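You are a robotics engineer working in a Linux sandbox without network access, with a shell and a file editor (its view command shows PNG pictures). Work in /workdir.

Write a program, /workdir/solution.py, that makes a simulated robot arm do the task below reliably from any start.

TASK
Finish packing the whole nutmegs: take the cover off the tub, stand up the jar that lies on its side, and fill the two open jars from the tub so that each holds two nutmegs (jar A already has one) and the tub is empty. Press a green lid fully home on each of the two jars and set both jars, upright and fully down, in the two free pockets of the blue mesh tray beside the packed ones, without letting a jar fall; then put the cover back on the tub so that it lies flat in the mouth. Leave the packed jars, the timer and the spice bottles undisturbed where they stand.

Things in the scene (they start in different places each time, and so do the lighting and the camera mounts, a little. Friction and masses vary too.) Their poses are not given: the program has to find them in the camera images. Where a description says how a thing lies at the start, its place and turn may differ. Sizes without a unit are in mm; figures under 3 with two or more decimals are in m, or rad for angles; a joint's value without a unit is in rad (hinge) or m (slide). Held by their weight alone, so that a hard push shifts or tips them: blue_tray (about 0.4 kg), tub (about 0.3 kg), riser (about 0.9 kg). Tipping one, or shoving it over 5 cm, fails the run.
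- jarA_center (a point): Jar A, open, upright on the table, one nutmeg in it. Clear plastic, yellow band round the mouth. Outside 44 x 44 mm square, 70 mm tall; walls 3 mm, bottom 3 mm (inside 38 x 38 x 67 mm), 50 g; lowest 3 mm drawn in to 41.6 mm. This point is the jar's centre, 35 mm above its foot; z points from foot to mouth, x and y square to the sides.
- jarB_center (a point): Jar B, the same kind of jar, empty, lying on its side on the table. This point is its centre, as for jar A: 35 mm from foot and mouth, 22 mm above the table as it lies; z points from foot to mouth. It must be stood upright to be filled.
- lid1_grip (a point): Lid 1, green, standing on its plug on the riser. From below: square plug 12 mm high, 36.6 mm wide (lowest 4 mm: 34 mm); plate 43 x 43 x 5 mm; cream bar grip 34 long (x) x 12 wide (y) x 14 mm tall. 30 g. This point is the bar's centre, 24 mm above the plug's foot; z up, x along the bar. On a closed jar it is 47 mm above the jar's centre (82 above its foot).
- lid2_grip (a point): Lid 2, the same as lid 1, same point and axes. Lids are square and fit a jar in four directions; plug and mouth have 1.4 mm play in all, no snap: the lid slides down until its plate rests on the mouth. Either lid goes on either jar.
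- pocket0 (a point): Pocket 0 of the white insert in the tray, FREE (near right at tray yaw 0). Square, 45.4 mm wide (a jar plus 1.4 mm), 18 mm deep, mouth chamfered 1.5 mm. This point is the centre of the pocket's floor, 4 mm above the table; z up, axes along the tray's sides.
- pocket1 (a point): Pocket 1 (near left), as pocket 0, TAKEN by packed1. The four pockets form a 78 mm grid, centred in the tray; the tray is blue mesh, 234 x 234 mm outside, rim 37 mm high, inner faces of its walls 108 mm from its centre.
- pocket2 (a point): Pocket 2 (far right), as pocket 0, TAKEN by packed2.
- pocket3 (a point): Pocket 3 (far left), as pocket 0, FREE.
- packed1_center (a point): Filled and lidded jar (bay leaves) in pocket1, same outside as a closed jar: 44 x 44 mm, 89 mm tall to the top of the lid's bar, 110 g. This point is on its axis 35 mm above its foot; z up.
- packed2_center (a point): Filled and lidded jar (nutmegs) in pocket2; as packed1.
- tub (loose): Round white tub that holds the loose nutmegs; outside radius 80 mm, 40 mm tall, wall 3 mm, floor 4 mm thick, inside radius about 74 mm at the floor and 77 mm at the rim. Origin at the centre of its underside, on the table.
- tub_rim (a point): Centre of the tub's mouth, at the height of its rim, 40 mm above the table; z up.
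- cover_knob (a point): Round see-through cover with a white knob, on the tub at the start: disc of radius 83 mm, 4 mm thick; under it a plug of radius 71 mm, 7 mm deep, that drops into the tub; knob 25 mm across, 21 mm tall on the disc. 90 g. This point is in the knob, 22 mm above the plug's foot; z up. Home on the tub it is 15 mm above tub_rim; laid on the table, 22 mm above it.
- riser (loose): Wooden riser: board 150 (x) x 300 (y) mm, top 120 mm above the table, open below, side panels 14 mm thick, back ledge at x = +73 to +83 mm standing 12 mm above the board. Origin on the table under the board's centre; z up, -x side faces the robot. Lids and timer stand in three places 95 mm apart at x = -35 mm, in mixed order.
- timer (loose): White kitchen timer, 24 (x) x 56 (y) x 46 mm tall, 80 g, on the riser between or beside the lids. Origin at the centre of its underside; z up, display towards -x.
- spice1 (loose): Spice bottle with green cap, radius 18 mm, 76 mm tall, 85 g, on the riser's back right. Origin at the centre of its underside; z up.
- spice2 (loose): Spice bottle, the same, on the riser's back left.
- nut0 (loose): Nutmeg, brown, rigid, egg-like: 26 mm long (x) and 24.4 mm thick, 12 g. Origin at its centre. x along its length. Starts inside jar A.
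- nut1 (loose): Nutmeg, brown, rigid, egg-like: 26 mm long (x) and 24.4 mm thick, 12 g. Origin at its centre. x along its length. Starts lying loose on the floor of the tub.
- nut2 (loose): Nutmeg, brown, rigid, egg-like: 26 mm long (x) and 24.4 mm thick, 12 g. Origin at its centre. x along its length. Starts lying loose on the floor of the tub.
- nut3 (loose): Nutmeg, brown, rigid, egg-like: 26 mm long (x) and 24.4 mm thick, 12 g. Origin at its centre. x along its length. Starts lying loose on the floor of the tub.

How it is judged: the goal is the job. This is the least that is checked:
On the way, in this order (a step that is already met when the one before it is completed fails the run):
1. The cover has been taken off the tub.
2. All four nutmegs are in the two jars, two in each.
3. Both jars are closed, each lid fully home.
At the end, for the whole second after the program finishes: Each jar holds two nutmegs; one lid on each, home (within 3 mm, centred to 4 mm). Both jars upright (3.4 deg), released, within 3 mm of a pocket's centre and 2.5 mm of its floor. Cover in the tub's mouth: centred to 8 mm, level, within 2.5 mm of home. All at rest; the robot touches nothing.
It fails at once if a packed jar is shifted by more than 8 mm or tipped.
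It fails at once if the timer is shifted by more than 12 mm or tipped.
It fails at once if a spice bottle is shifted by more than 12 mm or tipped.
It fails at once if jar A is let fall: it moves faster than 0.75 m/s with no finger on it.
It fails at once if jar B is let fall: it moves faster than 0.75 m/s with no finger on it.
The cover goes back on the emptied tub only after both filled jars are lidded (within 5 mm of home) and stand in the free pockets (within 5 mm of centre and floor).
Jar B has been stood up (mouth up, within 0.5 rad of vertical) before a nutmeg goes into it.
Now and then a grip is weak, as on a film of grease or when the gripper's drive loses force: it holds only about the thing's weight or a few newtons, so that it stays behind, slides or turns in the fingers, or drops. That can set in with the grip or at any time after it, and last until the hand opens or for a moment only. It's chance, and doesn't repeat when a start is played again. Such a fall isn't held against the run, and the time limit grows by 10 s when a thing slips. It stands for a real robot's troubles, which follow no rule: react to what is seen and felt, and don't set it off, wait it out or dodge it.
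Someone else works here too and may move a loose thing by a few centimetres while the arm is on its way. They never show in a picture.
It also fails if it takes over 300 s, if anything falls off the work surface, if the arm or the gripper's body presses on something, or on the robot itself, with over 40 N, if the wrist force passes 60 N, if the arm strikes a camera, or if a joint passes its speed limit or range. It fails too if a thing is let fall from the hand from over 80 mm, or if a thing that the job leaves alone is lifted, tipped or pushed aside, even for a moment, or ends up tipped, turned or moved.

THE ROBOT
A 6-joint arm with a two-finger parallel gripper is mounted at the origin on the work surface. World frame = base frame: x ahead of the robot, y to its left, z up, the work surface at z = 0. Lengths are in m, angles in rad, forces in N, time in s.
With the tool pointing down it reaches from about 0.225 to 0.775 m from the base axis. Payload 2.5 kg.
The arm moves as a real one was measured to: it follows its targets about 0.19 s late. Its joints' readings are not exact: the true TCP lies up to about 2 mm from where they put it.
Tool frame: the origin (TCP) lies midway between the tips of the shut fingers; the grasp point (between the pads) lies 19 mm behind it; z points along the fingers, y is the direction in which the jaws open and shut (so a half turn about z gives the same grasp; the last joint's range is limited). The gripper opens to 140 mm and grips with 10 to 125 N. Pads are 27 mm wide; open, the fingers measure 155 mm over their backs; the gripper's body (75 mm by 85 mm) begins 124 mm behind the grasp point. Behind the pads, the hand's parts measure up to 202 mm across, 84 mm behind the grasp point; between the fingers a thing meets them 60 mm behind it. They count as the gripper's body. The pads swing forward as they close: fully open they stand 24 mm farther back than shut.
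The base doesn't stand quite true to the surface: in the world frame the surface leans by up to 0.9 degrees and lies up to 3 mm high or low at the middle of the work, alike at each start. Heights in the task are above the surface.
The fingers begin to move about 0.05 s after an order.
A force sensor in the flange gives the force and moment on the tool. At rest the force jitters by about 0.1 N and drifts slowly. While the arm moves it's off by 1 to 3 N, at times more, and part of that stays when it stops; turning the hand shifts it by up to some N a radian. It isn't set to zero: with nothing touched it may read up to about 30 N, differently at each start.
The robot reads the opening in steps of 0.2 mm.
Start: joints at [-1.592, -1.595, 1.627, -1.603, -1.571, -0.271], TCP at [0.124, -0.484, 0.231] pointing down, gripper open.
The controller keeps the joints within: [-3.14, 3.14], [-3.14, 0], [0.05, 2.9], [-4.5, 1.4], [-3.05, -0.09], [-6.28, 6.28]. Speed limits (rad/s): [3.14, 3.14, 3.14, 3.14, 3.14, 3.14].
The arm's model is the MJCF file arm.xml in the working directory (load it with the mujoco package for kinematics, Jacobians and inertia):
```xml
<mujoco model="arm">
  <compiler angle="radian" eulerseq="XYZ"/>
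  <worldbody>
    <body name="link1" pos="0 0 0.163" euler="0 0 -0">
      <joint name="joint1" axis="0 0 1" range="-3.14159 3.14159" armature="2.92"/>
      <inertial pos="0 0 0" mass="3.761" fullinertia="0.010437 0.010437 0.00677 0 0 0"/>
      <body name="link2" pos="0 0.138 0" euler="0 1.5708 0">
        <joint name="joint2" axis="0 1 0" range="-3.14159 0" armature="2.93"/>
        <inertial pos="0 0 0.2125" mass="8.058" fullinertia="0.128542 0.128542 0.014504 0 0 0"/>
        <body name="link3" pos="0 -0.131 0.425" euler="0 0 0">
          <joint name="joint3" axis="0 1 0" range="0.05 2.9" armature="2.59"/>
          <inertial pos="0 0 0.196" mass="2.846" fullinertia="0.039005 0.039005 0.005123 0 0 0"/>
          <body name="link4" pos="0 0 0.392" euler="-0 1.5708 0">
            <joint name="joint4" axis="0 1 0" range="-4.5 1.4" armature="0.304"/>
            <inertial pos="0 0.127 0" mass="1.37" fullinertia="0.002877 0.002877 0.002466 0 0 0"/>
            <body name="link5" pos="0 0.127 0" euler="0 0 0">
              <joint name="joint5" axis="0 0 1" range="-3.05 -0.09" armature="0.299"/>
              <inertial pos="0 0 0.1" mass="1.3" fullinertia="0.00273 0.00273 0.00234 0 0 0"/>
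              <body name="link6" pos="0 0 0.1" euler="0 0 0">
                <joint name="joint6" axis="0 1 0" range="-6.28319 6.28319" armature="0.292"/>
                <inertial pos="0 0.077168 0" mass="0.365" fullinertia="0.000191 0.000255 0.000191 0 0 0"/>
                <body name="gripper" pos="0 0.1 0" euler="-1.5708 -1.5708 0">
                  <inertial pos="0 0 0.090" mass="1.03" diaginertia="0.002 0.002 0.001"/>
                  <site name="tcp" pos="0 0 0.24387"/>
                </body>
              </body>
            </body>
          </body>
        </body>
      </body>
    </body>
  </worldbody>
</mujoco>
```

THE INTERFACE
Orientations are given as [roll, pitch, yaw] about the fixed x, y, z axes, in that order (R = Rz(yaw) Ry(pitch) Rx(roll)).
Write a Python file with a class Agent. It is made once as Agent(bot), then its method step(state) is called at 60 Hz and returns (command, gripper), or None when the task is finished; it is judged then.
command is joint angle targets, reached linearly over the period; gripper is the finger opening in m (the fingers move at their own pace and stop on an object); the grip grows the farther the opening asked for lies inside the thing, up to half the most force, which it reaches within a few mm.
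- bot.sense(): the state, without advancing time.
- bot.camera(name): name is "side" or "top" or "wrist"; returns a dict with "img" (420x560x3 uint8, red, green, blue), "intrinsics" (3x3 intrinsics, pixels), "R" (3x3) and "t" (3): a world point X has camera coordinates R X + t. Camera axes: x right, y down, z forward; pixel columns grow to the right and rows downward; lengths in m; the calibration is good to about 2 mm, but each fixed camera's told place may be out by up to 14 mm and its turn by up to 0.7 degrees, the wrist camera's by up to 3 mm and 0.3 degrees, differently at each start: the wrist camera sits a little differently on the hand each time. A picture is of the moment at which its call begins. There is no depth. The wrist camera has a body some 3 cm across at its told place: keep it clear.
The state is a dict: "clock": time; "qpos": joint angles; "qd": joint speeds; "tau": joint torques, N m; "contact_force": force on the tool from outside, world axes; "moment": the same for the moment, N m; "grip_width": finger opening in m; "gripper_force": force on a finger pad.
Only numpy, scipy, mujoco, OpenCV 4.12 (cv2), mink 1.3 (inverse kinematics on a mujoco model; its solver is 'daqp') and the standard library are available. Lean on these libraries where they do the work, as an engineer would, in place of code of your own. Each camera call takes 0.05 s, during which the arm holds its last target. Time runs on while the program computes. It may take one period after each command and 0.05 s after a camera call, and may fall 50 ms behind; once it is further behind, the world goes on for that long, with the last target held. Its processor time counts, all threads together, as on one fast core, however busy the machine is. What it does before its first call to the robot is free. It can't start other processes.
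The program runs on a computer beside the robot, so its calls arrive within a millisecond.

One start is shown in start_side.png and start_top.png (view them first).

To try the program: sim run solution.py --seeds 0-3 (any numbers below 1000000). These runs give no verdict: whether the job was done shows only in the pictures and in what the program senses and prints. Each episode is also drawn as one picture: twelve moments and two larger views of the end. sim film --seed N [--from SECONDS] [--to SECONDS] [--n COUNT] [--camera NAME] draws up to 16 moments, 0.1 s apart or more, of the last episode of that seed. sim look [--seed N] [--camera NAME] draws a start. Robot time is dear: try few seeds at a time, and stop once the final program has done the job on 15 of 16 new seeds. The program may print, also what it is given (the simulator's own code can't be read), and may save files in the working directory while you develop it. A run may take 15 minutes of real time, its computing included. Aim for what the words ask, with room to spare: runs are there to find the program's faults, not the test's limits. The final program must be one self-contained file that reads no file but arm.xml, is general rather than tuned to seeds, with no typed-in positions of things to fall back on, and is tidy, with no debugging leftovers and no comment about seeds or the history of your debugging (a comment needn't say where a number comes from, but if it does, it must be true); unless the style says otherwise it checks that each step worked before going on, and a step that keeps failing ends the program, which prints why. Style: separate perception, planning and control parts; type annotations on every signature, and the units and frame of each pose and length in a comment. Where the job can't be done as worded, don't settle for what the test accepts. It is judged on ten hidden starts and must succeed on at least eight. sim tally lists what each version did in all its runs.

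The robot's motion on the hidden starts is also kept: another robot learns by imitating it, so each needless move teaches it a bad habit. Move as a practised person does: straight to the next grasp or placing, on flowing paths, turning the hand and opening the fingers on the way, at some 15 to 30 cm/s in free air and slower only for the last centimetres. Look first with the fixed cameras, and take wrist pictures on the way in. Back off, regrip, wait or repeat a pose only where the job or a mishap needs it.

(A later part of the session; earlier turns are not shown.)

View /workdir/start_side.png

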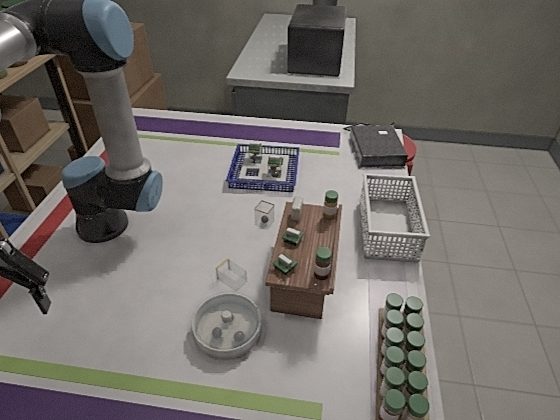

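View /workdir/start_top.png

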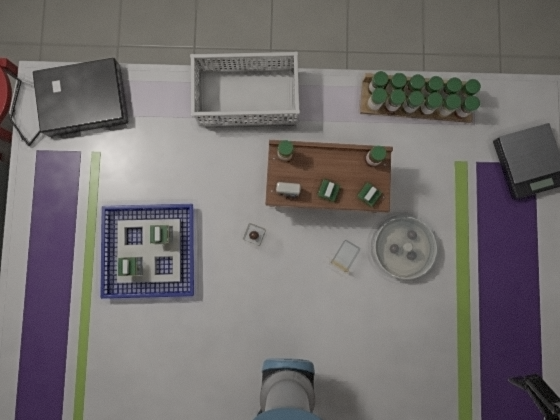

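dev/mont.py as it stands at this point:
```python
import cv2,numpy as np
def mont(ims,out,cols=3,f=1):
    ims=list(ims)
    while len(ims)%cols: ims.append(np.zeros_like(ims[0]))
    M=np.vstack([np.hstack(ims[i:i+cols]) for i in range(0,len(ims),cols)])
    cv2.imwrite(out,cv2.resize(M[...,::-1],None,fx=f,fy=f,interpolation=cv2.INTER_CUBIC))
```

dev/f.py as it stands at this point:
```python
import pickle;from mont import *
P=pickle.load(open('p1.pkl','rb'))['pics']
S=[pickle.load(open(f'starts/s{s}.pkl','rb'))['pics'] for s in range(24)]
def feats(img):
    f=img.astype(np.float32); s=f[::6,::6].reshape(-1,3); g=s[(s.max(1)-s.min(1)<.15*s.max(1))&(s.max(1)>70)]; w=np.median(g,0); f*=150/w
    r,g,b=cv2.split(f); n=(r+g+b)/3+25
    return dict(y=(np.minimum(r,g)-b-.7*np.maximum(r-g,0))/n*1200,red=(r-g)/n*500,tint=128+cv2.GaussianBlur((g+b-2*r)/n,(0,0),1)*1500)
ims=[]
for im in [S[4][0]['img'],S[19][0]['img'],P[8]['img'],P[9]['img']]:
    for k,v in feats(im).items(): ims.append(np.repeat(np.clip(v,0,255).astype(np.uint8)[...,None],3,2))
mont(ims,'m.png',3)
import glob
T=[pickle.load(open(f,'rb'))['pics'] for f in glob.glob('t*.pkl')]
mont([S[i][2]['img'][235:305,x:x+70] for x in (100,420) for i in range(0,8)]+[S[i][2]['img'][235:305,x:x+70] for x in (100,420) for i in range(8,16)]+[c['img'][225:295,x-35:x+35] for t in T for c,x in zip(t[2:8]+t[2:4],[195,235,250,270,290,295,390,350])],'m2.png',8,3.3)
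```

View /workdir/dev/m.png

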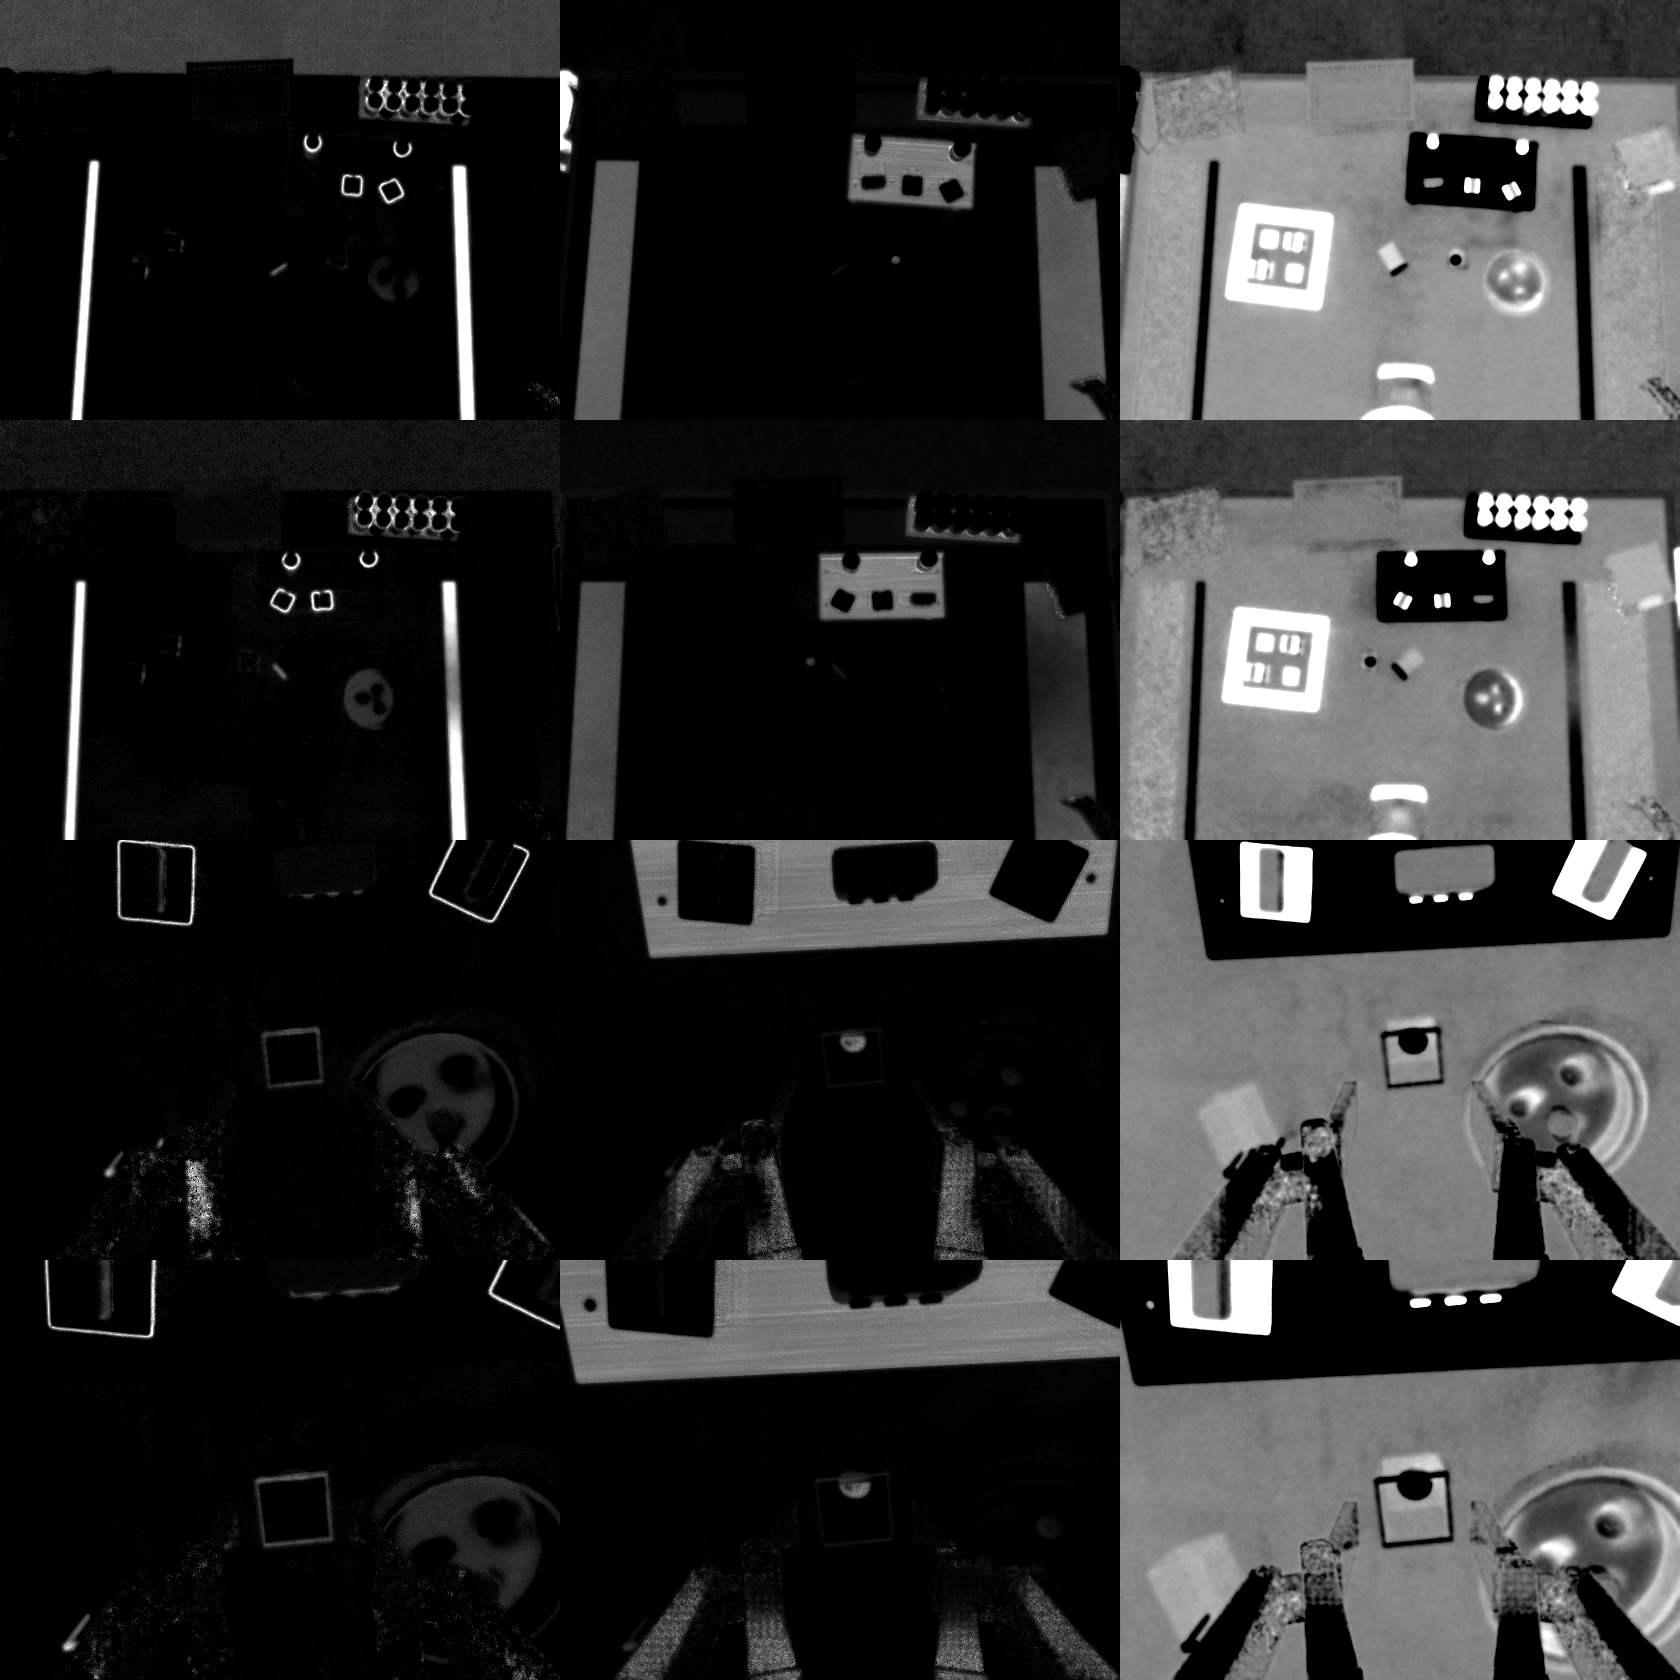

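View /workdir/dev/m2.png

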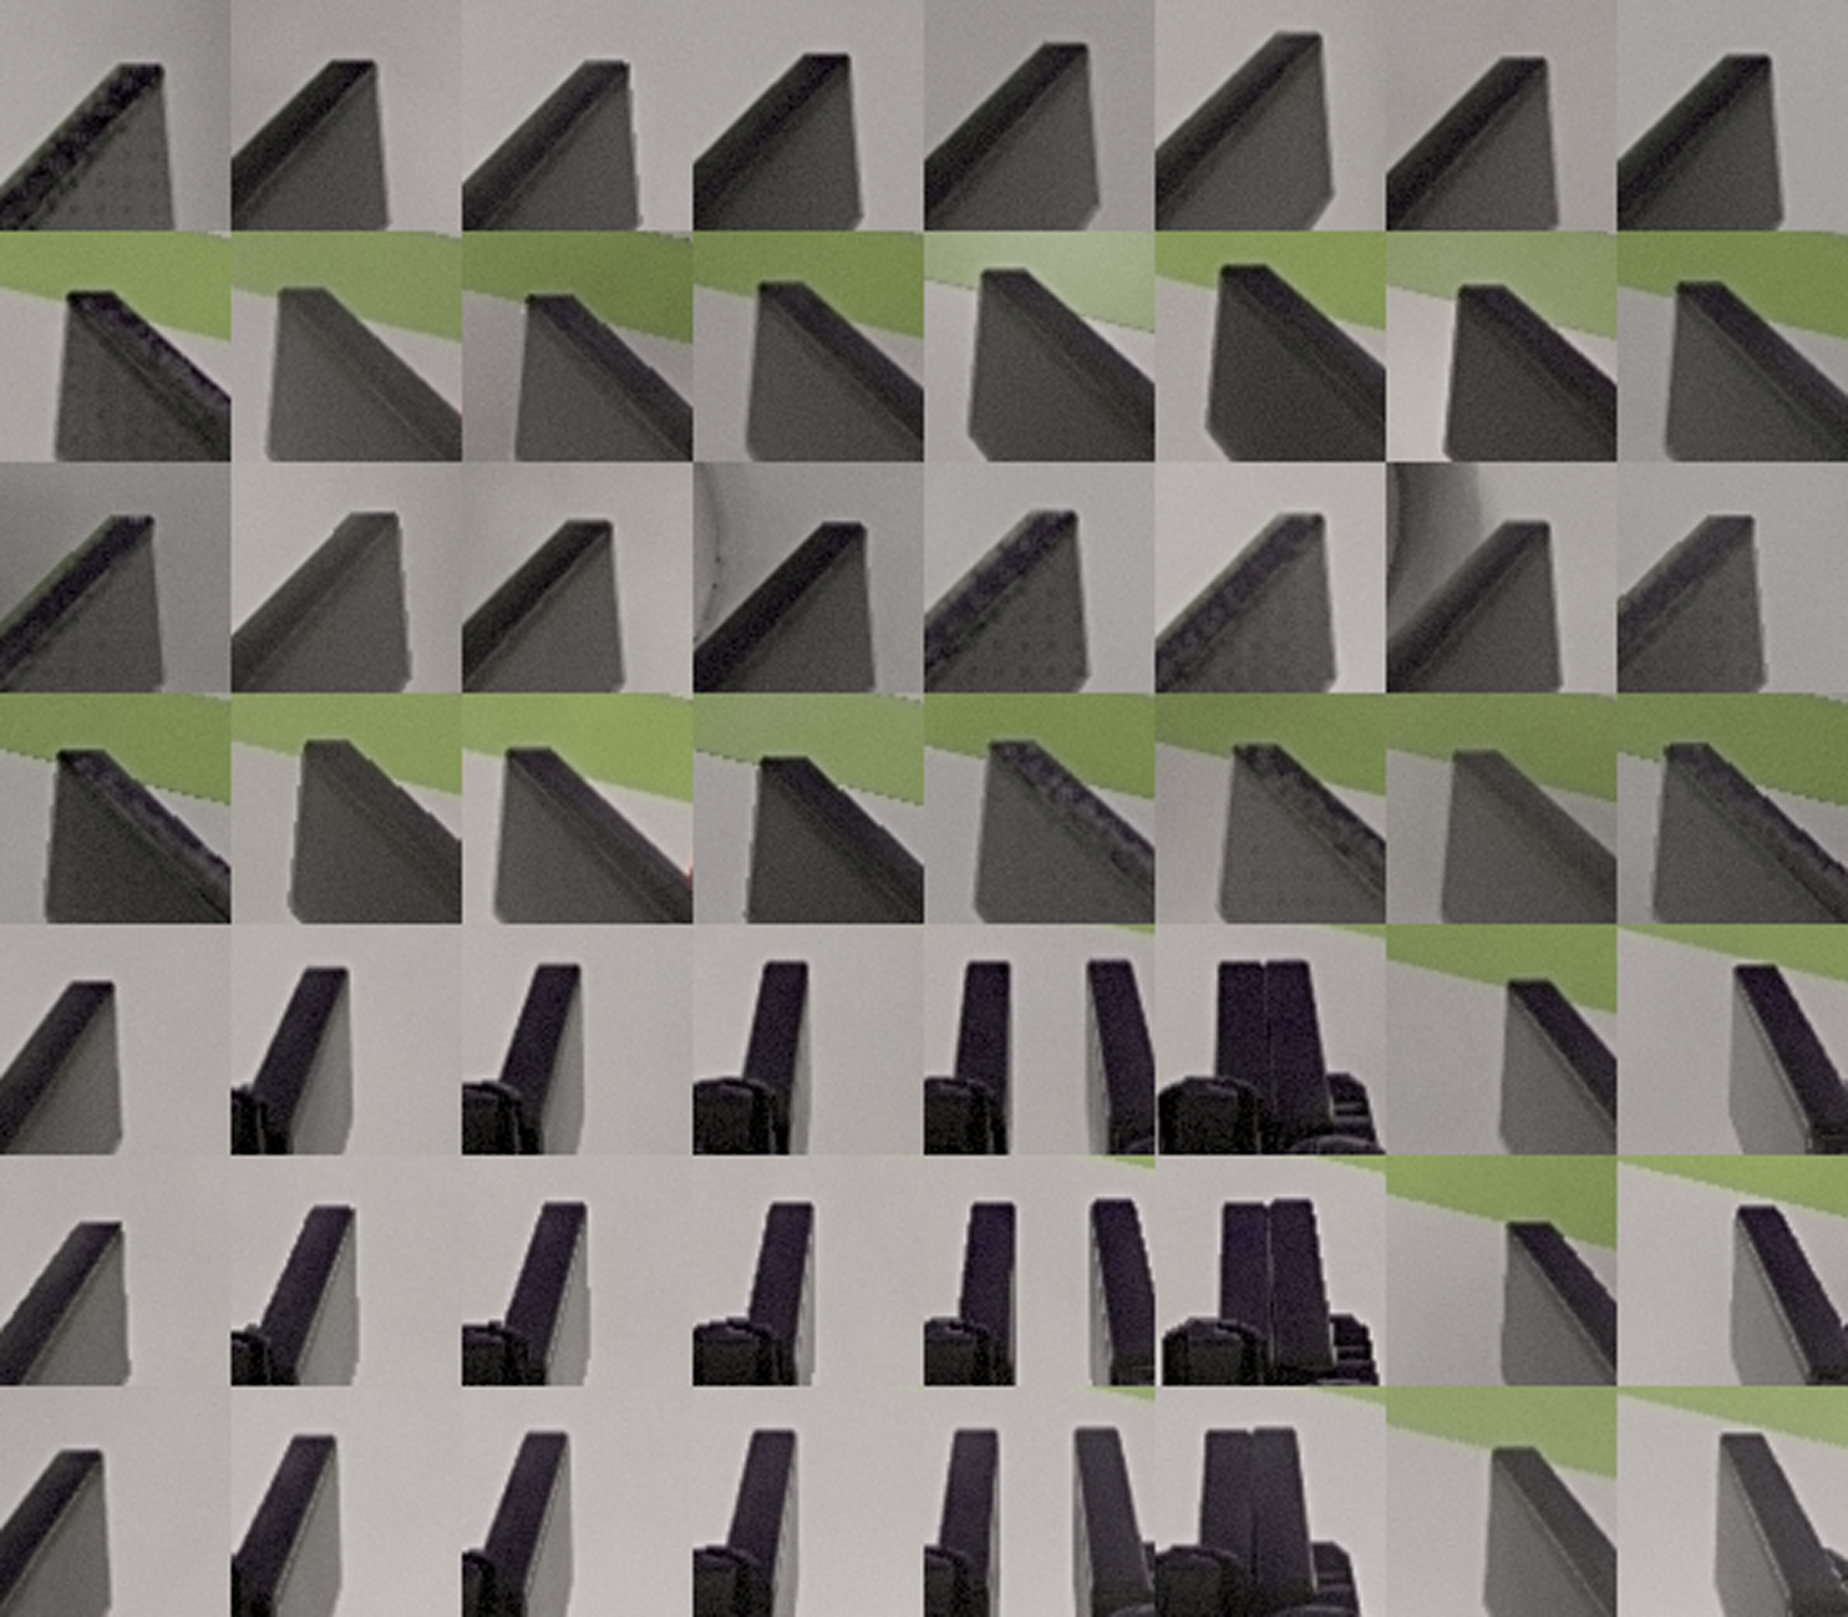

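```bash
cd /workdir/dev; cat > a_head.py <<'E'
"""Packs the nutmegs: uncover the tub, stand the lying jar, fill, lid and tray both jars, cover the tub.

Parts: geometry, perception (pictures -> poses), planning (poses -> clear paths),
control (paths -> joint targets) and the job, which checks each step before the next.

Units are m, rad, N and s. A pose is the array (x, y, z, yaw, tilt), turned by Rz(yaw) Ry(tilt),
and is in the table frame unless its comment says otherwise.
  table frame: the base frame laid onto the work surface, which is z = 0.
  hand frame:  origin at the TCP, x towards the wrist camera, y along the jaws' travel,
               z back along the fingers. At tilt 0 the fingers point straight down.
"""
from __future__ import annotations

from collections import deque
from collections.abc import Callable, Generator, Iterable, Sequence
from dataclasses import dataclass, field
from functools import cached_property
from itertools import product
from typing import Any

import cv2
import mink
import mujoco
import numpy as np
from scipy.optimize import least_squares
from scipy.spatial.transform import Rotation

cv2.setNumThreads(1)

Array = np.ndarray
Pose = np.ndarray  # (x, y, z, yaw, tilt): m and rad
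Steps = Generator[None, None, Any]  # a behaviour: yields once per control period

# ======================================================================================
# Geometry
# ======================================================================================

X, Y, Z, YAW, TILT = range(5)
QUARTER = np.pi / 2

# Sizes, m. Origins: jar and nutmeg at the centre, lid and cover at the plug's foot,
# tub, tray and riser on the table under their centres.
JAR_SIDE, JAR_HEIGHT = 0.044, 0.070
BAND_HALF, BAND_Z = 0.0223, 0.0325  # middle line of the yellow band, jar frame
LID_SIDE, LID_PLUG, LID_PLATE_TOP, LID_TOP = 0.043, 0.012, 0.017, 0.031
BAR_LENGTH, BAR_WIDTH = 0.034, 0.012
NUT_RADIUS = 0.0125
TUB_RADIUS, TUB_INNER, TUB_HEIGHT, TUB_FLOOR = 0.080, 0.074, 0.040, 0.004
COVER_RADIUS, COVER_PLUG, COVER_DISC_TOP, COVER_TOP, KNOB_RADIUS = 0.083, 0.007, 0.011, 0.032, 0.0125
TRAY_SIDE, TRAY_HEIGHT, INSERT_SIDE, INSERT_TOP = 0.234, 0.037, 0.1454, 0.022
POCKET_SIDE, POCKET_FLOOR, POCKET_CHAMFER = 0.0454, 0.004, 0.0015
FREE_POCKETS = ((-0.039, -0.039), (0.039, 0.039))  # x, y in the tray frame
TAKEN_POCKETS = ((-0.039, 0.039), (0.039, -0.039))
PACKED_HEIGHT = 0.089
RISER_FRONT, RISER_BACK, RISER_WIDTH, RISER_HEIGHT = -0.075, 0.083, 0.300, 0.120
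RISER_PLACES = ((-0.035, -0.095), (-0.035, 0.0), (-0.035, 0.095))  # x, y in the riser frame
TIMER_HEIGHT, SPICE_HEIGHT = 0.046, 0.076
PAD_WIDTH, PAD_THICKNESS, PAD_LENGTH = 0.027, 0.0075, 0.065

# The work surface in the base frame, z = height + slope . (x, y), measured by touching it.
SURFACE_HEIGHT, SURFACE_SLOPE = -0.0040, (0.0116, 0.0054)


def pose(x: float = 0.0, y: float = 0.0, z: float = 0.0, yaw: float = 0.0, tilt: float = 0.0) -> Pose:
    return np.array([x, y, z, yaw, tilt], dtype=float)


def matrix(p: Pose) -> Array:
    """The 4x4 transform of a pose."""
    cy, sy, ct, st = np.cos(p[YAW]), np.sin(p[YAW]), np.cos(p[TILT]), np.sin(p[TILT])
    return np.array([[cy * ct, -sy, cy * st, p[X]], [sy * ct, cy, sy * st, p[Y]], [-st, 0.0, ct, p[Z]], [0, 0, 0, 1]])


def wrap(angle: float, period: float = 2 * np.pi) -> float:
    """The angle (rad) brought within half a period of zero."""
    return (angle + period / 2) % period - period / 2


def pose_of(transform: Array, near_yaw: float = 0.0) -> Pose:
    """The pose of a transform whose y axis is about level, with its yaw nearest `near_yaw`."""
    yaw = np.arctan2(-transform[0, 1], transform[1, 1])
    tilt = np.arctan2(-transform[2, 0], transform[2, 2])
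    return pose(*transform[:3, 3], near_yaw + wrap(yaw - near_yaw), tilt)


def compose(outer: Pose, inner: Pose) -> Pose:
    """`inner`, given in the frame of `outer`, in the frame that `outer` is given in."""
    return pose_of(matrix(outer) @ matrix(inner), outer[YAW] + inner[YAW])


def relative(outer: Pose, thing: Pose) -> Pose:
    """`thing` in the frame of `outer`."""
    return pose_of(np.linalg.inv(matrix(outer)) @ matrix(thing))


def hand_for(goal: Pose, held: Pose) -> Pose:
    """The hand pose that brings a thing, at `held` in the hand frame, to `goal`."""
    return pose_of(matrix(goal) @ np.linalg.inv(matrix(held)), goal[YAW] - held[YAW])


def turned(p: Pose, near_yaw: float, period: float) -> Pose:
    """The same thing, which repeats every `period` of yaw, with its yaw nearest `near_yaw`."""
    return pose(*p[:3], near_yaw + wrap(p[YAW] - near_yaw, period), p[TILT])


def apply(transform: Array, points: Array) -> Array:
    return points @ transform[:3, :3].T + transform[:3, 3]


def apart(a: Array, b: Array) -> float:
    """Level distance between two poses or points, m."""
    return float(np.hypot(a[X] - b[X], a[Y] - b[Y]))


def box_corners(low: Sequence[float], high: Sequence[float]) -> Array:
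    return np.array(list(product(*zip(low, high))))


def prism(side: float, bottom: float, top: float) -> Array:
    """Corners (m) of an upright square prism round the z axis."""
    return box_corners((-side / 2, -side / 2, bottom), (side / 2, side / 2, top))


def circle(radius: float, z: float, count: int = 32) -> Array:
    angle = np.linspace(0, 2 * np.pi, count, endpoint=False)
    return np.c_[radius * np.cos(angle), radius * np.sin(angle), np.full(count, z)]


def square(half: float, z: float) -> Array:
    return np.array([[half, half, z], [-half, half, z], [-half, -half, z], [half, -half, z]])


def surface_in_base() -> Array:
    """The 4x4 transform from the table frame to the base frame."""
    transform = np.eye(4)
    transform[:3, :3] = Rotation.from_rotvec([SURFACE_SLOPE[1], -SURFACE_SLOPE[0], 0.0]).as_matrix()
    transform[2, 3] = SURFACE_HEIGHT
    return transform


BASE_FROM_TABLE = surface_in_base()
TABLE_FROM_BASE = np.linalg.inv(BASE_FROM_TABLE)
HAND_FROM_TOOL = np.diag([1.0, -1.0, -1.0, 1.0])  # its own inverse


def pad_setback(opening: float) -> float:
    """How far (m) the pad tips stand behind the TCP: they swing on 100 mm links, 24 mm when fully open."""
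    link, shut = 0.1, -0.049
    return link * (np.cos(shut) - np.sqrt(1 - (opening / 2 / link + np.sin(shut)) ** 2))


def finger_boxes(opening: float) -> list[tuple[Array, Array]]:
    """Low and high corners (m, hand frame) of boxes round pad, joint and knuckle of each finger."""
    y, z = opening / 2, pad_setback(opening)
    left = [((-PAD_WIDTH / 2, y, z), (PAD_WIDTH / 2, y + PAD_THICKNESS, z + PAD_LENGTH)),
            ((-0.018, y, z + 0.062), (0.018, y + 0.031, z + 0.105)),
            ((-0.019, 0.010, z + 0.105), (0.019, max(0.064, y + 0.031), 0.190))]
    right = [((low[0], -high[1], low[2]), (high[0], -low[1], high[2])) for low, high in left]
    return [(np.array(low), np.array(high)) for low, high in left + right]


E
cat > b_perc.py <<'E'
# ======================================================================================
# Perception
# ======================================================================================

class View:
    """One picture with its camera. Colour maps run from about 0 (absent) to 1 (plainly there)."""

    def __init__(self, image: Array, intrinsics: Array, camera: Array) -> None:
        self.image = image
        self.intrinsics = intrinsics
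        self.camera = camera  # 4x4, camera frame -> the frame that poses are measured in
        self.projection = intrinsics @ np.linalg.inv(camera)[:3]
        self.visible = np.ones(image.shape[:2], np.float32)

    def project(self, points: Array) -> Array:
        """Pixels of points (m)."""
        rays = points @ self.projection[:, :3].T + self.projection[:, 3]
        return rays[..., :2] / np.maximum(rays[..., 2:], 1e-3)

    def hide(self, points: Array) -> None:
        """Disregards what lies behind the convex hull of the points (m)."""
        hull = cv2.convexHull(np.clip(self.project(points), -5000, 5000).round().astype(np.int32))
        cv2.fillConvexPoly(self.visible, hull, 0.0)

    def from_above(self, layer: Array, centre: Array, z: float, cells: int, step: float) -> Array:
        """The layer on the level plane at height z: rows along x, columns along y, `step` m apart,
        reaching `cells` steps to each side of `centre`."""
        plane = np.array([[0, step, centre[X] - cells * step], [step, 0, centre[Y] - cells * step], [0, 0, z], [0, 0, 1]])
        return cv2.warpPerspective(layer, self.projection @ plane, (2 * cells + 1,) * 2,
                                   flags=cv2.INTER_LINEAR | cv2.WARP_INVERSE_MAP)

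    def sees(self, points: Array) -> float:
        """The share of the points (m) that are in the picture and not hidden."""
        return float(sample(self.visible, self.project(points)[None]).mean())

    @cached_property
    def balanced(self) -> Array:
        """The picture scaled so that the table's grey is 1 in each channel."""
        few = self.image[::8, ::8].reshape(-1, 3).astype(np.float32)
        high, low = few.max(axis=1), few.min(axis=1)
        grey = few[(high - low < 0.15 * high) & (high > 70)]
        white = np.median(grey, axis=0) if len(grey) else np.full(3, 150.0)
        return cv2.transform(self.image.astype(np.float32), np.diag(1 / white))

    @cached_property
    def light(self) -> Array:
        return cv2.transform(self.balanced, np.full((1, 3), 1 / 3))

    @cached_property
    def chroma(self) -> list[Array]:
        scale = 1 / (self.light + 0.17)
        return [channel * scale for channel in cv2.split(self.balanced)]

    @cached_property
    def yellow(self) -> Array:
        """Thin yellow lines; wider yellowish areas are taken off."""
        r, g, b = self.chroma
        raw = cv2.GaussianBlur(np.minimum(r, g) - b - 0.5 * np.abs(r - g), (3, 3), 0.6)
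        return np.clip(cv2.morphologyEx(np.maximum(raw, 0), cv2.MORPH_TOPHAT, np.ones((15, 15))) / 0.05, 0, 6)

    @cached_property
    def band(self) -> Array:
        return np.minimum(self.yellow, 1)

    @cached_property
    def brown(self) -> Array:
        r, g, b = self.chroma
        return np.clip(np.minimum(r - g, r - b) / 0.14, 0, 1)

    @cached_property
    def green(self) -> Array:
        r, g, b = self.chroma
        return np.clip(np.minimum(g - r, g - b) / 0.25, 0, 1)

    @cached_property
    def blue(self) -> Array:
        r, g, b = self.chroma
        return np.clip((b - np.maximum(r, g)) / 0.45, 0, 1)

    @cached_property
    def tint(self) -> Array:
        """The faint blue-green of clear plastic."""
        r, g, b = self.chroma
        return np.clip(cv2.GaussianBlur(g + b - 2 * r, (5, 5), 1.0) / 0.05, -0.5, 1)

    @cached_property
    def contour(self) -> Array:
        """Steps in brightness, in proportion to the brightness."""
        level = np.log(self.light + 0.1)
        return np.minimum(cv2.magnitude(cv2.Sobel(level, -1, 1, 0), cv2.Sobel(level, -1, 0, 1)) / 0.4, 1)


def sample(layer: Array, pixels: Array) -> Array:
    """The layer's values at a 2-D array of pixels; 0 outside the picture."""
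    return cv2.remap(layer, pixels.astype(np.float32), None, cv2.INTER_LINEAR)


# ---- Coarse search: a template is slid and turned over the picture as seen from above ----

Region = Callable[[Array, Array], Array]  # x, y (m, the thing's level frame) -> inside or not


@dataclass(frozen=True)
class Mark:
    """A region, at height z (m) above a thing's origin, that has more of a colour than its surround."""
    colour: str
    z: float
    inside: Region
    around: Region
    weight: float = 1.0


def rectangle(length: float, width: float, at_x: float = 0.0, at_y: float = 0.0) -> Region:
    return lambda x, y: (np.abs(x - at_x) <= length / 2) & (np.abs(y - at_y) <= width / 2)


def disc(radius: float) -> Region:
    return lambda x, y: np.hypot(x, y) <= radius


def without(whole: Region, *holes: Region) -> Region:
    return lambda x, y: whole(x, y) & ~np.any([hole(x, y) for hole in holes], axis=0)


def square_region(side: float, at_x: float = 0.0, at_y: float = 0.0) -> Region:
    return rectangle(side, side, at_x, at_y)


class Template:
    """A thing's marks, drawn `step` m to a cell out to `size` m from its origin, at `turns` yaws
    over the `period` (rad) after which it looks the same."""

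    def __init__(self, marks: Sequence[Mark], size: float, step: float, least_score: float,
                 period: float = 2 * np.pi, turns: int = 1) -> None:
        self.marks, self.step, self.least_score, self.period = marks, step, least_score, period
        self.cells = int(np.ceil(size / step))
        self.yaws = np.arange(turns) * period / turns
        self.kernels = [[self._kernel(mark, yaw) for mark in marks] for yaw in self.yaws]

    def _kernel(self, mark: Mark, yaw: float) -> Array:
        fine, side = 3, 2 * self.cells + 1
        axis = (np.arange(side * fine) - (side * fine - 1) / 2) * self.step / fine
        rows, columns = np.meshgrid(axis, axis, indexing="ij")
        x, y = np.cos(yaw) * rows + np.sin(yaw) * columns, np.cos(yaw) * columns - np.sin(yaw) * rows
        inside, around = mark.inside(x, y), without(mark.around, mark.inside)(x, y)
        weights = mark.weight * (inside / inside.sum() - around / around.sum())
        return weights.reshape(side, fine, side, fine).sum(axis=(1, 3)).astype(np.float32)

    def search(self, view: View, guess: Pose, reach: float, turn: float = np.pi, spacing: float = 0.0) -> list[Pose]:
        """Matches within `reach` (m) and `turn` (rad) of the guess, best first: the best alone,
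        or with `spacing` (m) all that lie that far apart."""
        span = int(np.ceil(reach / self.step))
        patches = [view.from_above(getattr(view, mark.colour) * view.visible, guess, guess[Z] + mark.z,
                                   span + self.cells, self.step) for mark in self.marks]
        tried = np.flatnonzero(np.abs(wrap(self.yaws - guess[YAW], self.period)) <= turn)
        scores = np.array([sum(cv2.matchTemplate(patch, kernel, cv2.TM_CCORR)
                               for patch, kernel in zip(patches, self.kernels[i])) for i in tried])
        best, found = scores.max(axis=0), []
        while best.max() > self.least_score and (spacing or not found):
            row, column = np.unravel_index(best.argmax(), best.shape)
            self.last = best.max()  #DEV
            yaw = guess[YAW] + wrap(self.yaws[tried[scores[:, row, column].argmax()]] - guess[YAW], self.period)
            found.append(pose(guess[X] + (row - span) * self.step, guess[Y] + (column - span) * self.step,
                              guess[Z], yaw, guess[TILT]))
            cv2.circle(best, (int(column), int(row)), int(spacing / self.step), 0.0, -1)
        return found


# ---- Fine fit: a thing's edges are moved onto those in the picture ----

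@dataclass(frozen=True)
class Edges:
    """Line segments (N x 2 x 3, m, the thing's frame) that show in a colour map. Running anticlockwise
    as the camera sees them, they have the colour on their left (`fall`), or are thin lines of it (`ridge`)."""
    segments: Array
    colour: str
    kind: str = "fall"
    contrast: float = 0.2
    meshed: bool = False  # the coloured side is full of holes


def loop(corners: Array) -> Array:
    return np.stack([corners, np.roll(corners, -1, axis=0)], axis=1)


def silhouette(view: View, p: Pose, corners: Array) -> Array:
    """The segments of a convex body's outline, anticlockwise as the camera sees them."""
    pixels = view.project(apply(matrix(p), corners)).astype(np.float32)
    return loop(corners[cv2.convexHull(pixels, clockwise=True, returnPoints=False).ravel()])


def match_edges(view: View, p: Pose, edges: Edges, reach: int) -> tuple[Array, Array, Array, int]:
    """Looks across the edges, `reach` pixels each way. Returns the points (m, the thing's frame) at
    which an edge was found, the image normals there, the pixels found, and how many were in sight."""
    ends = view.project(apply(matrix(p), edges.segments))
    lengths = np.linalg.norm(ends[:, 1] - ends[:, 0], axis=1)
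    counts = np.clip(lengths // 6, 1, 16).astype(int)
    which = np.repeat(np.arange(len(counts)), counts)
    share = np.concatenate([(np.arange(n) + 1) / (n + 1) for n in counts])[:, None]
    points = edges.segments[which, 0] * (1 - share) + edges.segments[which, 1] * share
    along = ((ends[:, 1] - ends[:, 0]) / np.maximum(lengths, 1e-6)[:, None])[which]
    normals = np.c_[-along[:, 1], along[:, 0]]
    pixels = view.project(apply(matrix(p), points))

    width = 6 if edges.kind == "ridge" else 3  # half-pixels on each side that make up one edge
    across = np.arange(-2 * reach - 2 * width, 2 * reach + 2 * width + 1) / 2
    lines = pixels[:, None] + across[:, None] * normals[:, None]
    shifts = np.arange(-8, 9, 2) if edges.meshed else (-1.5, 0.0, 1.5)
    strips = [sample(getattr(view, edges.colour), lines + shift * along[:, None]) for shift in shifts]
    profile = np.max(strips, axis=0) if edges.meshed else np.mean(strips, axis=0)
    signal = profile if edges.kind == "ridge" else np.maximum(np.roll(profile, 2, 1) - np.roll(profile, -2, 1), 0)

    rows = np.arange(len(points))
    peak = 2 * width + signal[:, 2 * width:-2 * width].argmax(axis=1)
    window = peak[:, None] + np.arange(-width, width + 1)
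    strength = signal[rows, peak]
    weights = np.maximum(signal[rows[:, None], window] - 0.4 * strength[:, None], 0) + 1e-9
    offset = (weights * across[window]).sum(axis=1) / weights.sum(axis=1)
    in_sight = sample(view.visible, lines[:, 2 * width - 2:-2 * width + 2]).min(axis=1) > 0.99
    found = in_sight & (strength > edges.contrast)
    return points[found], normals[found], (pixels + offset[:, None] * normals)[found], int(in_sight.sum())


ON_SUPPORT = pose(0.005, 0.005, 0.0, 0.1, 0.0)  # spread of each pose value about its start; 0 holds it
ROUND = pose(0.005, 0.005)


def fit(view: View, start: Pose, model: Callable[[View, Pose], list[Edges]], spread: Pose,
        reaches: Sequence[int] = (4, 2)) -> Pose | None:
    """The pose near `start` at which the model's edges lie on the picture's; None if too few do."""
    free = np.flatnonzero(spread)
    deviation = np.zeros(len(free))  # in spreads

    def pose_at(values: Array) -> Pose:
        p = start.copy()
        p[free] += values * spread[free]
        return p

    def misses(values: Array) -> Array:
        gaps = ((view.project(apply(matrix(pose_at(values)), points)) - pixels) * normals).sum(axis=1)
        return np.r_[gaps, 0.7 * values]

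    for reach in reaches:
        p = pose_at(deviation)
        parts = [match_edges(view, p, edges, reach) for edges in model(view, p)]
        points, normals, pixels = (np.concatenate([part[i] for part in parts]) for i in range(3))
        if len(points) < 8:
            return None
        deviation = least_squares(misses, deviation, loss="soft_l1", f_scale=0.15 * reach, max_nfev=8,
                                  xtol=1e-3, ftol=1e-3).x
    close = np.sum(np.abs(misses(deviation)[:len(points)]) < 1.2)
    fit.last = (pixels, close, sum(part[3] for part in parts), np.median(np.abs(misses(deviation)[:len(points)])))  #DEV
    return pose_at(deviation) if close >= max(8, 0.45 * sum(part[3] for part in parts)) else None


# ---- The things ----

JAR_CORNERS = prism(JAR_SIDE, -JAR_HEIGHT / 2, JAR_HEIGHT / 2)
PLATE_CORNERS = prism(LID_SIDE, LID_PLUG, LID_PLATE_TOP)
LID_CORNERS = prism(LID_SIDE, 0.0, LID_TOP)


def pad_edges(view: View, p: Pose) -> list[Edges]:
    """The tips of the fully open pads, in the hand frame."""
    segments = []
    for side in (1, -1):
        x, y, z = PAD_WIDTH / 2, 0.070, pad_setback(0.140)
        tip = np.array([[-x + 0.003, y, z], [x, y, z], [x, y + PAD_THICKNESS, z], [x, y + PAD_THICKNESS, z + 0.025]])
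        segments.append(loop((tip * (1, side, 1))[::-side])[:-1][:, ::-1] if side == 0 else loop((tip * (1, side, 1))[::side])[:-1])
    return [Edges(np.concatenate(segments), "dark", contrast=0.1)]


def band_edges(view: View, p: Pose) -> list[Edges]:
    return [Edges(loop(square(BAND_HALF, BAND_Z)), "yellow", "ridge", contrast=0.35)]


def lying_jar_edges(view: View, p: Pose) -> list[Edges]:
    """The band but for the side on the table, and the clear body's outline but for the mouth."""
    band, body = loop(square(BAND_HALF, BAND_Z)), silhouette(view, p, JAR_CORNERS)
    return [Edges(band[band[:, :, X].max(axis=1) > 0], "yellow", "ridge", contrast=0.35),
            Edges(body[body[:, :, Z].min(axis=1) < 0], "tint", contrast=0.15)]


def lid_edges(view: View, p: Pose) -> list[Edges]:
    return [Edges(silhouette(view, p, PLATE_CORNERS), "green")]


def tub_edges(view: View, p: Pose) -> list[Edges]:
    return [Edges(loop(circle(TUB_RADIUS - 0.0015, TUB_HEIGHT, 64)), "crest", "ridge", contrast=0.03)]


def knob_edges(view: View, p: Pose) -> list[Edges]:
    return [Edges(loop(circle(KNOB_RADIUS, COVER_TOP, 24)), "contour", "ridge", contrast=0.2)]


def tray_edges(view: View, p: Pose) -> list[Edges]:
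    """Where the blue mesh meets the white insert: round the insert and on the free pockets' floors."""
    segments = [silhouette(view, p, prism(INSERT_SIDE, POCKET_FLOOR, INSERT_TOP))[:, ::-1]]
    eye = apply(np.linalg.inv(matrix(p)), view.camera[:3, 3])
    for centre in FREE_POCKETS:
        for wall in loop(square(POCKET_SIDE / 2, 0.0)):
            outward = wall.mean(axis=0)
            wall = wall + (*centre, 0.0)
            faces_camera = (eye - wall[0]) @ outward < 0
            wall[:, Z] = POCKET_FLOOR if faces_camera else INSERT_TOP - POCKET_CHAMFER
            segments.append((0.85 * wall + 0.15 * wall[::-1])[None])
    return [Edges(np.concatenate(segments), "blue", meshed=True)]
E
cat > tl.py <<'E'
import pickle,glob,time
from mont import *
exec(open('a_head.py').read()+open('b_perc.py').read())
np.set_printoptions(precision=4,suppress=True,linewidth=170)
View.dark=property(lambda s:-s.light)
def cam(c):
    T=np.eye(4); T[:3,:3]=c['R']; T[:3,3]=c['t']; return TABLE_FROM_BASE@np.linalg.inv(T)
def hand(c):
    T=np.eye(4); T[:3,3],T[:3,:3]=c['fk']; return TABLE_FROM_BASE@T@HAND_FROM_TOOL
def calib(c):
    v=View(c['img'],c['intrinsics'],np.linalg.inv(hand(c))@cam(c))
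    return fit(v,pose(),pad_edges,pose(.004,.004,.003,.006),(14,8,4,2))
def wview(c,e):
    H=hand(c); v=View(c['img'],c['intrinsics'],H@np.linalg.inv(matrix(e))@np.linalg.inv(H)@cam(c))
    for lo,hi in finger_boxes(c['st']['grip_width']): v.hide(apply(H,box_corners(lo-.001,hi+.001)))
    return v
def draw(v,segs,p,f=3,im=None,col=(255,0,0)):
    if im is None: im=cv2.resize((v.image*(.6+.4*v.visible[...,None])).astype(np.uint8),None,fx=f,fy=f,interpolation=cv2.INTER_CUBIC)
    for s in segs:
        a,b=((v.project(apply(matrix(p),s))+.5)*f-.5)*16; cv2.line(im,tuple(a.astype(int)),tuple(b.astype(int)),col,1,cv2.LINE_AA,4)
    return im
P=pickle.load(open('p1.pkl','rb'))['pics']
S=[pickle.load(open(f'starts/s{s}.pkl','rb'))['pics'] for s in range(24)]
E
cat > t1.py <<'E'
from tl import *
E=[]
for s in S:
    t=time.time(); e=calib(s[2]); print(None if e is None else e*1000,fit.last[1:],time.time()-t); E.append(e)
print(np.mean([e for e in E if e is not None],0)*1000)
e=calib(P[2]); print(e*1000)
v=wview(P[13],e)
H=hand(P[13]); 
for side in (.140,.145,.15):
  INS=side; import tl; tl.INSERT_SIDE=side
  p=fit(v,pose(.463,.341,0,-.08),tray_edges,ON_SUPPORT,(16,12,8,4,2)); print(side,p,fit.last[1:])
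mont([draw(v,tray_edges(v,p)[0].segments,p)],'m.png',1)
E
python t1.py
```

```text
[-1.8716 -0.9279  2.0445  5.0394  0.    ] (np.int64(23), 27, np.float64(0.16080184679414553)) 0.013724327087402344
[-1.418   1.7189  1.4612  3.4349  0.    ] (np.int64(22), 26, np.float64(0.15993258398463783)) 0.010757923126220703
[-2.3325 -1.0808  0.8123 -2.0329  0.    ] (np.int64(22), 26, np.float64(0.18818300685284023)) 0.011504411697387695
[-0.0763 -0.326   2.4382  1.8442  0.    ] (np.int64(22), 26, np.float64(0.1929411878670057)) 0.010261774063110352
[ 0.3793 -0.2463 -1.2676  5.7407  0.    ] (np.int64(22), 26, np.float64(0.15505297462071777)) 0.010614871978759766
[ 1.9428 -1.031  -0.3669  0.1885  0.    ] (np.int64(22), 26, np.float64(0.16221065302116477)) 0.010810136795043945
[-0.3984 -1.0971  2.9997  4.0107  0.    ] (np.int64(23), 27, np.float64(0.13036113858847967)) 0.010799884796142578
[-0.4759  0.2565  1.9593  3.1678  0.    ] (np.int64(22), 26, np.float64(0.16261431101519844)) 0.010687828063964844
[-0.8806  0.6316  1.9668 -1.3874  0.    ] (np.int64(22), 26, np.float64(0.17421658208722893)) 0.010490894317626953
[-0.001  -1.6022  1.3926  2.2551  0.    ] (np.int64(22), 26, np.float64(0.2024441248215333)) 0.010492324829101562
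[-1.8605  1.7178 -0.4178  3.4884  0.    ] (np.int64(22), 26, np.float64(0.15123298905959998)) 0.008863210678100586
[-2.5935 -1.504   0.0419  0.1677  0.    ] (np.int64(22), 26, np.float64(0.2204476276292448)) 0.010493040084838867
[0.7256 0.0986 2.7335 1.5673 0.    ] (np.int64(22), 26, np.float64(0.15666088069501594)) 0.010853052139282227
[-0.1349 -2.1212  2.3381 -0.5517  0.    ] (np.int64(23), 27, np.float64(0.18412516659442996)) 0.011260509490966797
[-1.4731 -1.0137  1.6061  2.1723  0.    ] (np.int64(22), 26, np.float64(0.17067392654657554)) 0.011171102523803711
[0.0873 2.5037 3.1146 1.1574 0.    ] (np.int64(22), 26, np.float64(0.1818050314466155)) 0.012377500534057617
[-1.8677  0.0262  2.505  -0.3557  0.    ] (np.int64(23), 27, np.float64(0.16590409514771087)) 0.010949373245239258
[ 1.5456  0.0688  2.8153 -0.8719  0.    ] (np.int64(22), 26, np.float64(0.16946188130135426)) 0.01113438606262207
[-2.0132 -0.5823  2.831   1.4267  0.    ] (np.int64(25), 27, np.float64(0.19624397414697706)) 0.011248350143432617
[-0.6514  1.2862  1.0048 -2.0345  0.    ] (np.int64(22), 26, np.float64(0.22336315133344023)) 0.010160684585571289
[-0.2619 -0.2335  2.4876  4.5368  0.    ] (np.int64(22), 26, np.float64(0.1850900428284183)) 0.01023554801940918
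[ 0.7969 -0.7899  1.7184  0.4693  0.    ] (np.int64(22), 26, np.float64(0.16793346742714185)) 0.011110782623291016
[-1.116  -0.9572 -0.0522  2.6719  0.    ] (np.int64(22), 26, np.float64(0.13490925176463447)) 0.010861396789550781
[-1.0572 -0.8778  3.8122 -1.8829  0.    ] (np.int64(23), 27, np.float64(0.15116240163212227)) 0.008593082427978516
[-0.6253 -0.2534  1.6658  1.4259  0.    ]
[-1.8716 -0.9279  2.0445  5.0394  0.    ]
0.14 [ 0.4535  0.3361  0.     -0.1126  0.    ] (np.int64(52), 112, np.float64(0.4511349351170606))
0.145 [ 0.4535  0.3361  0.     -0.1126  0.    ] (np.int64(52), 109, np.float64(0.4530597323448646))
0.15 [ 0.4535  0.3361  0.     -0.1126  0.    ] (np.int64(52), 109, np.float64(0.45426867098239065))
```

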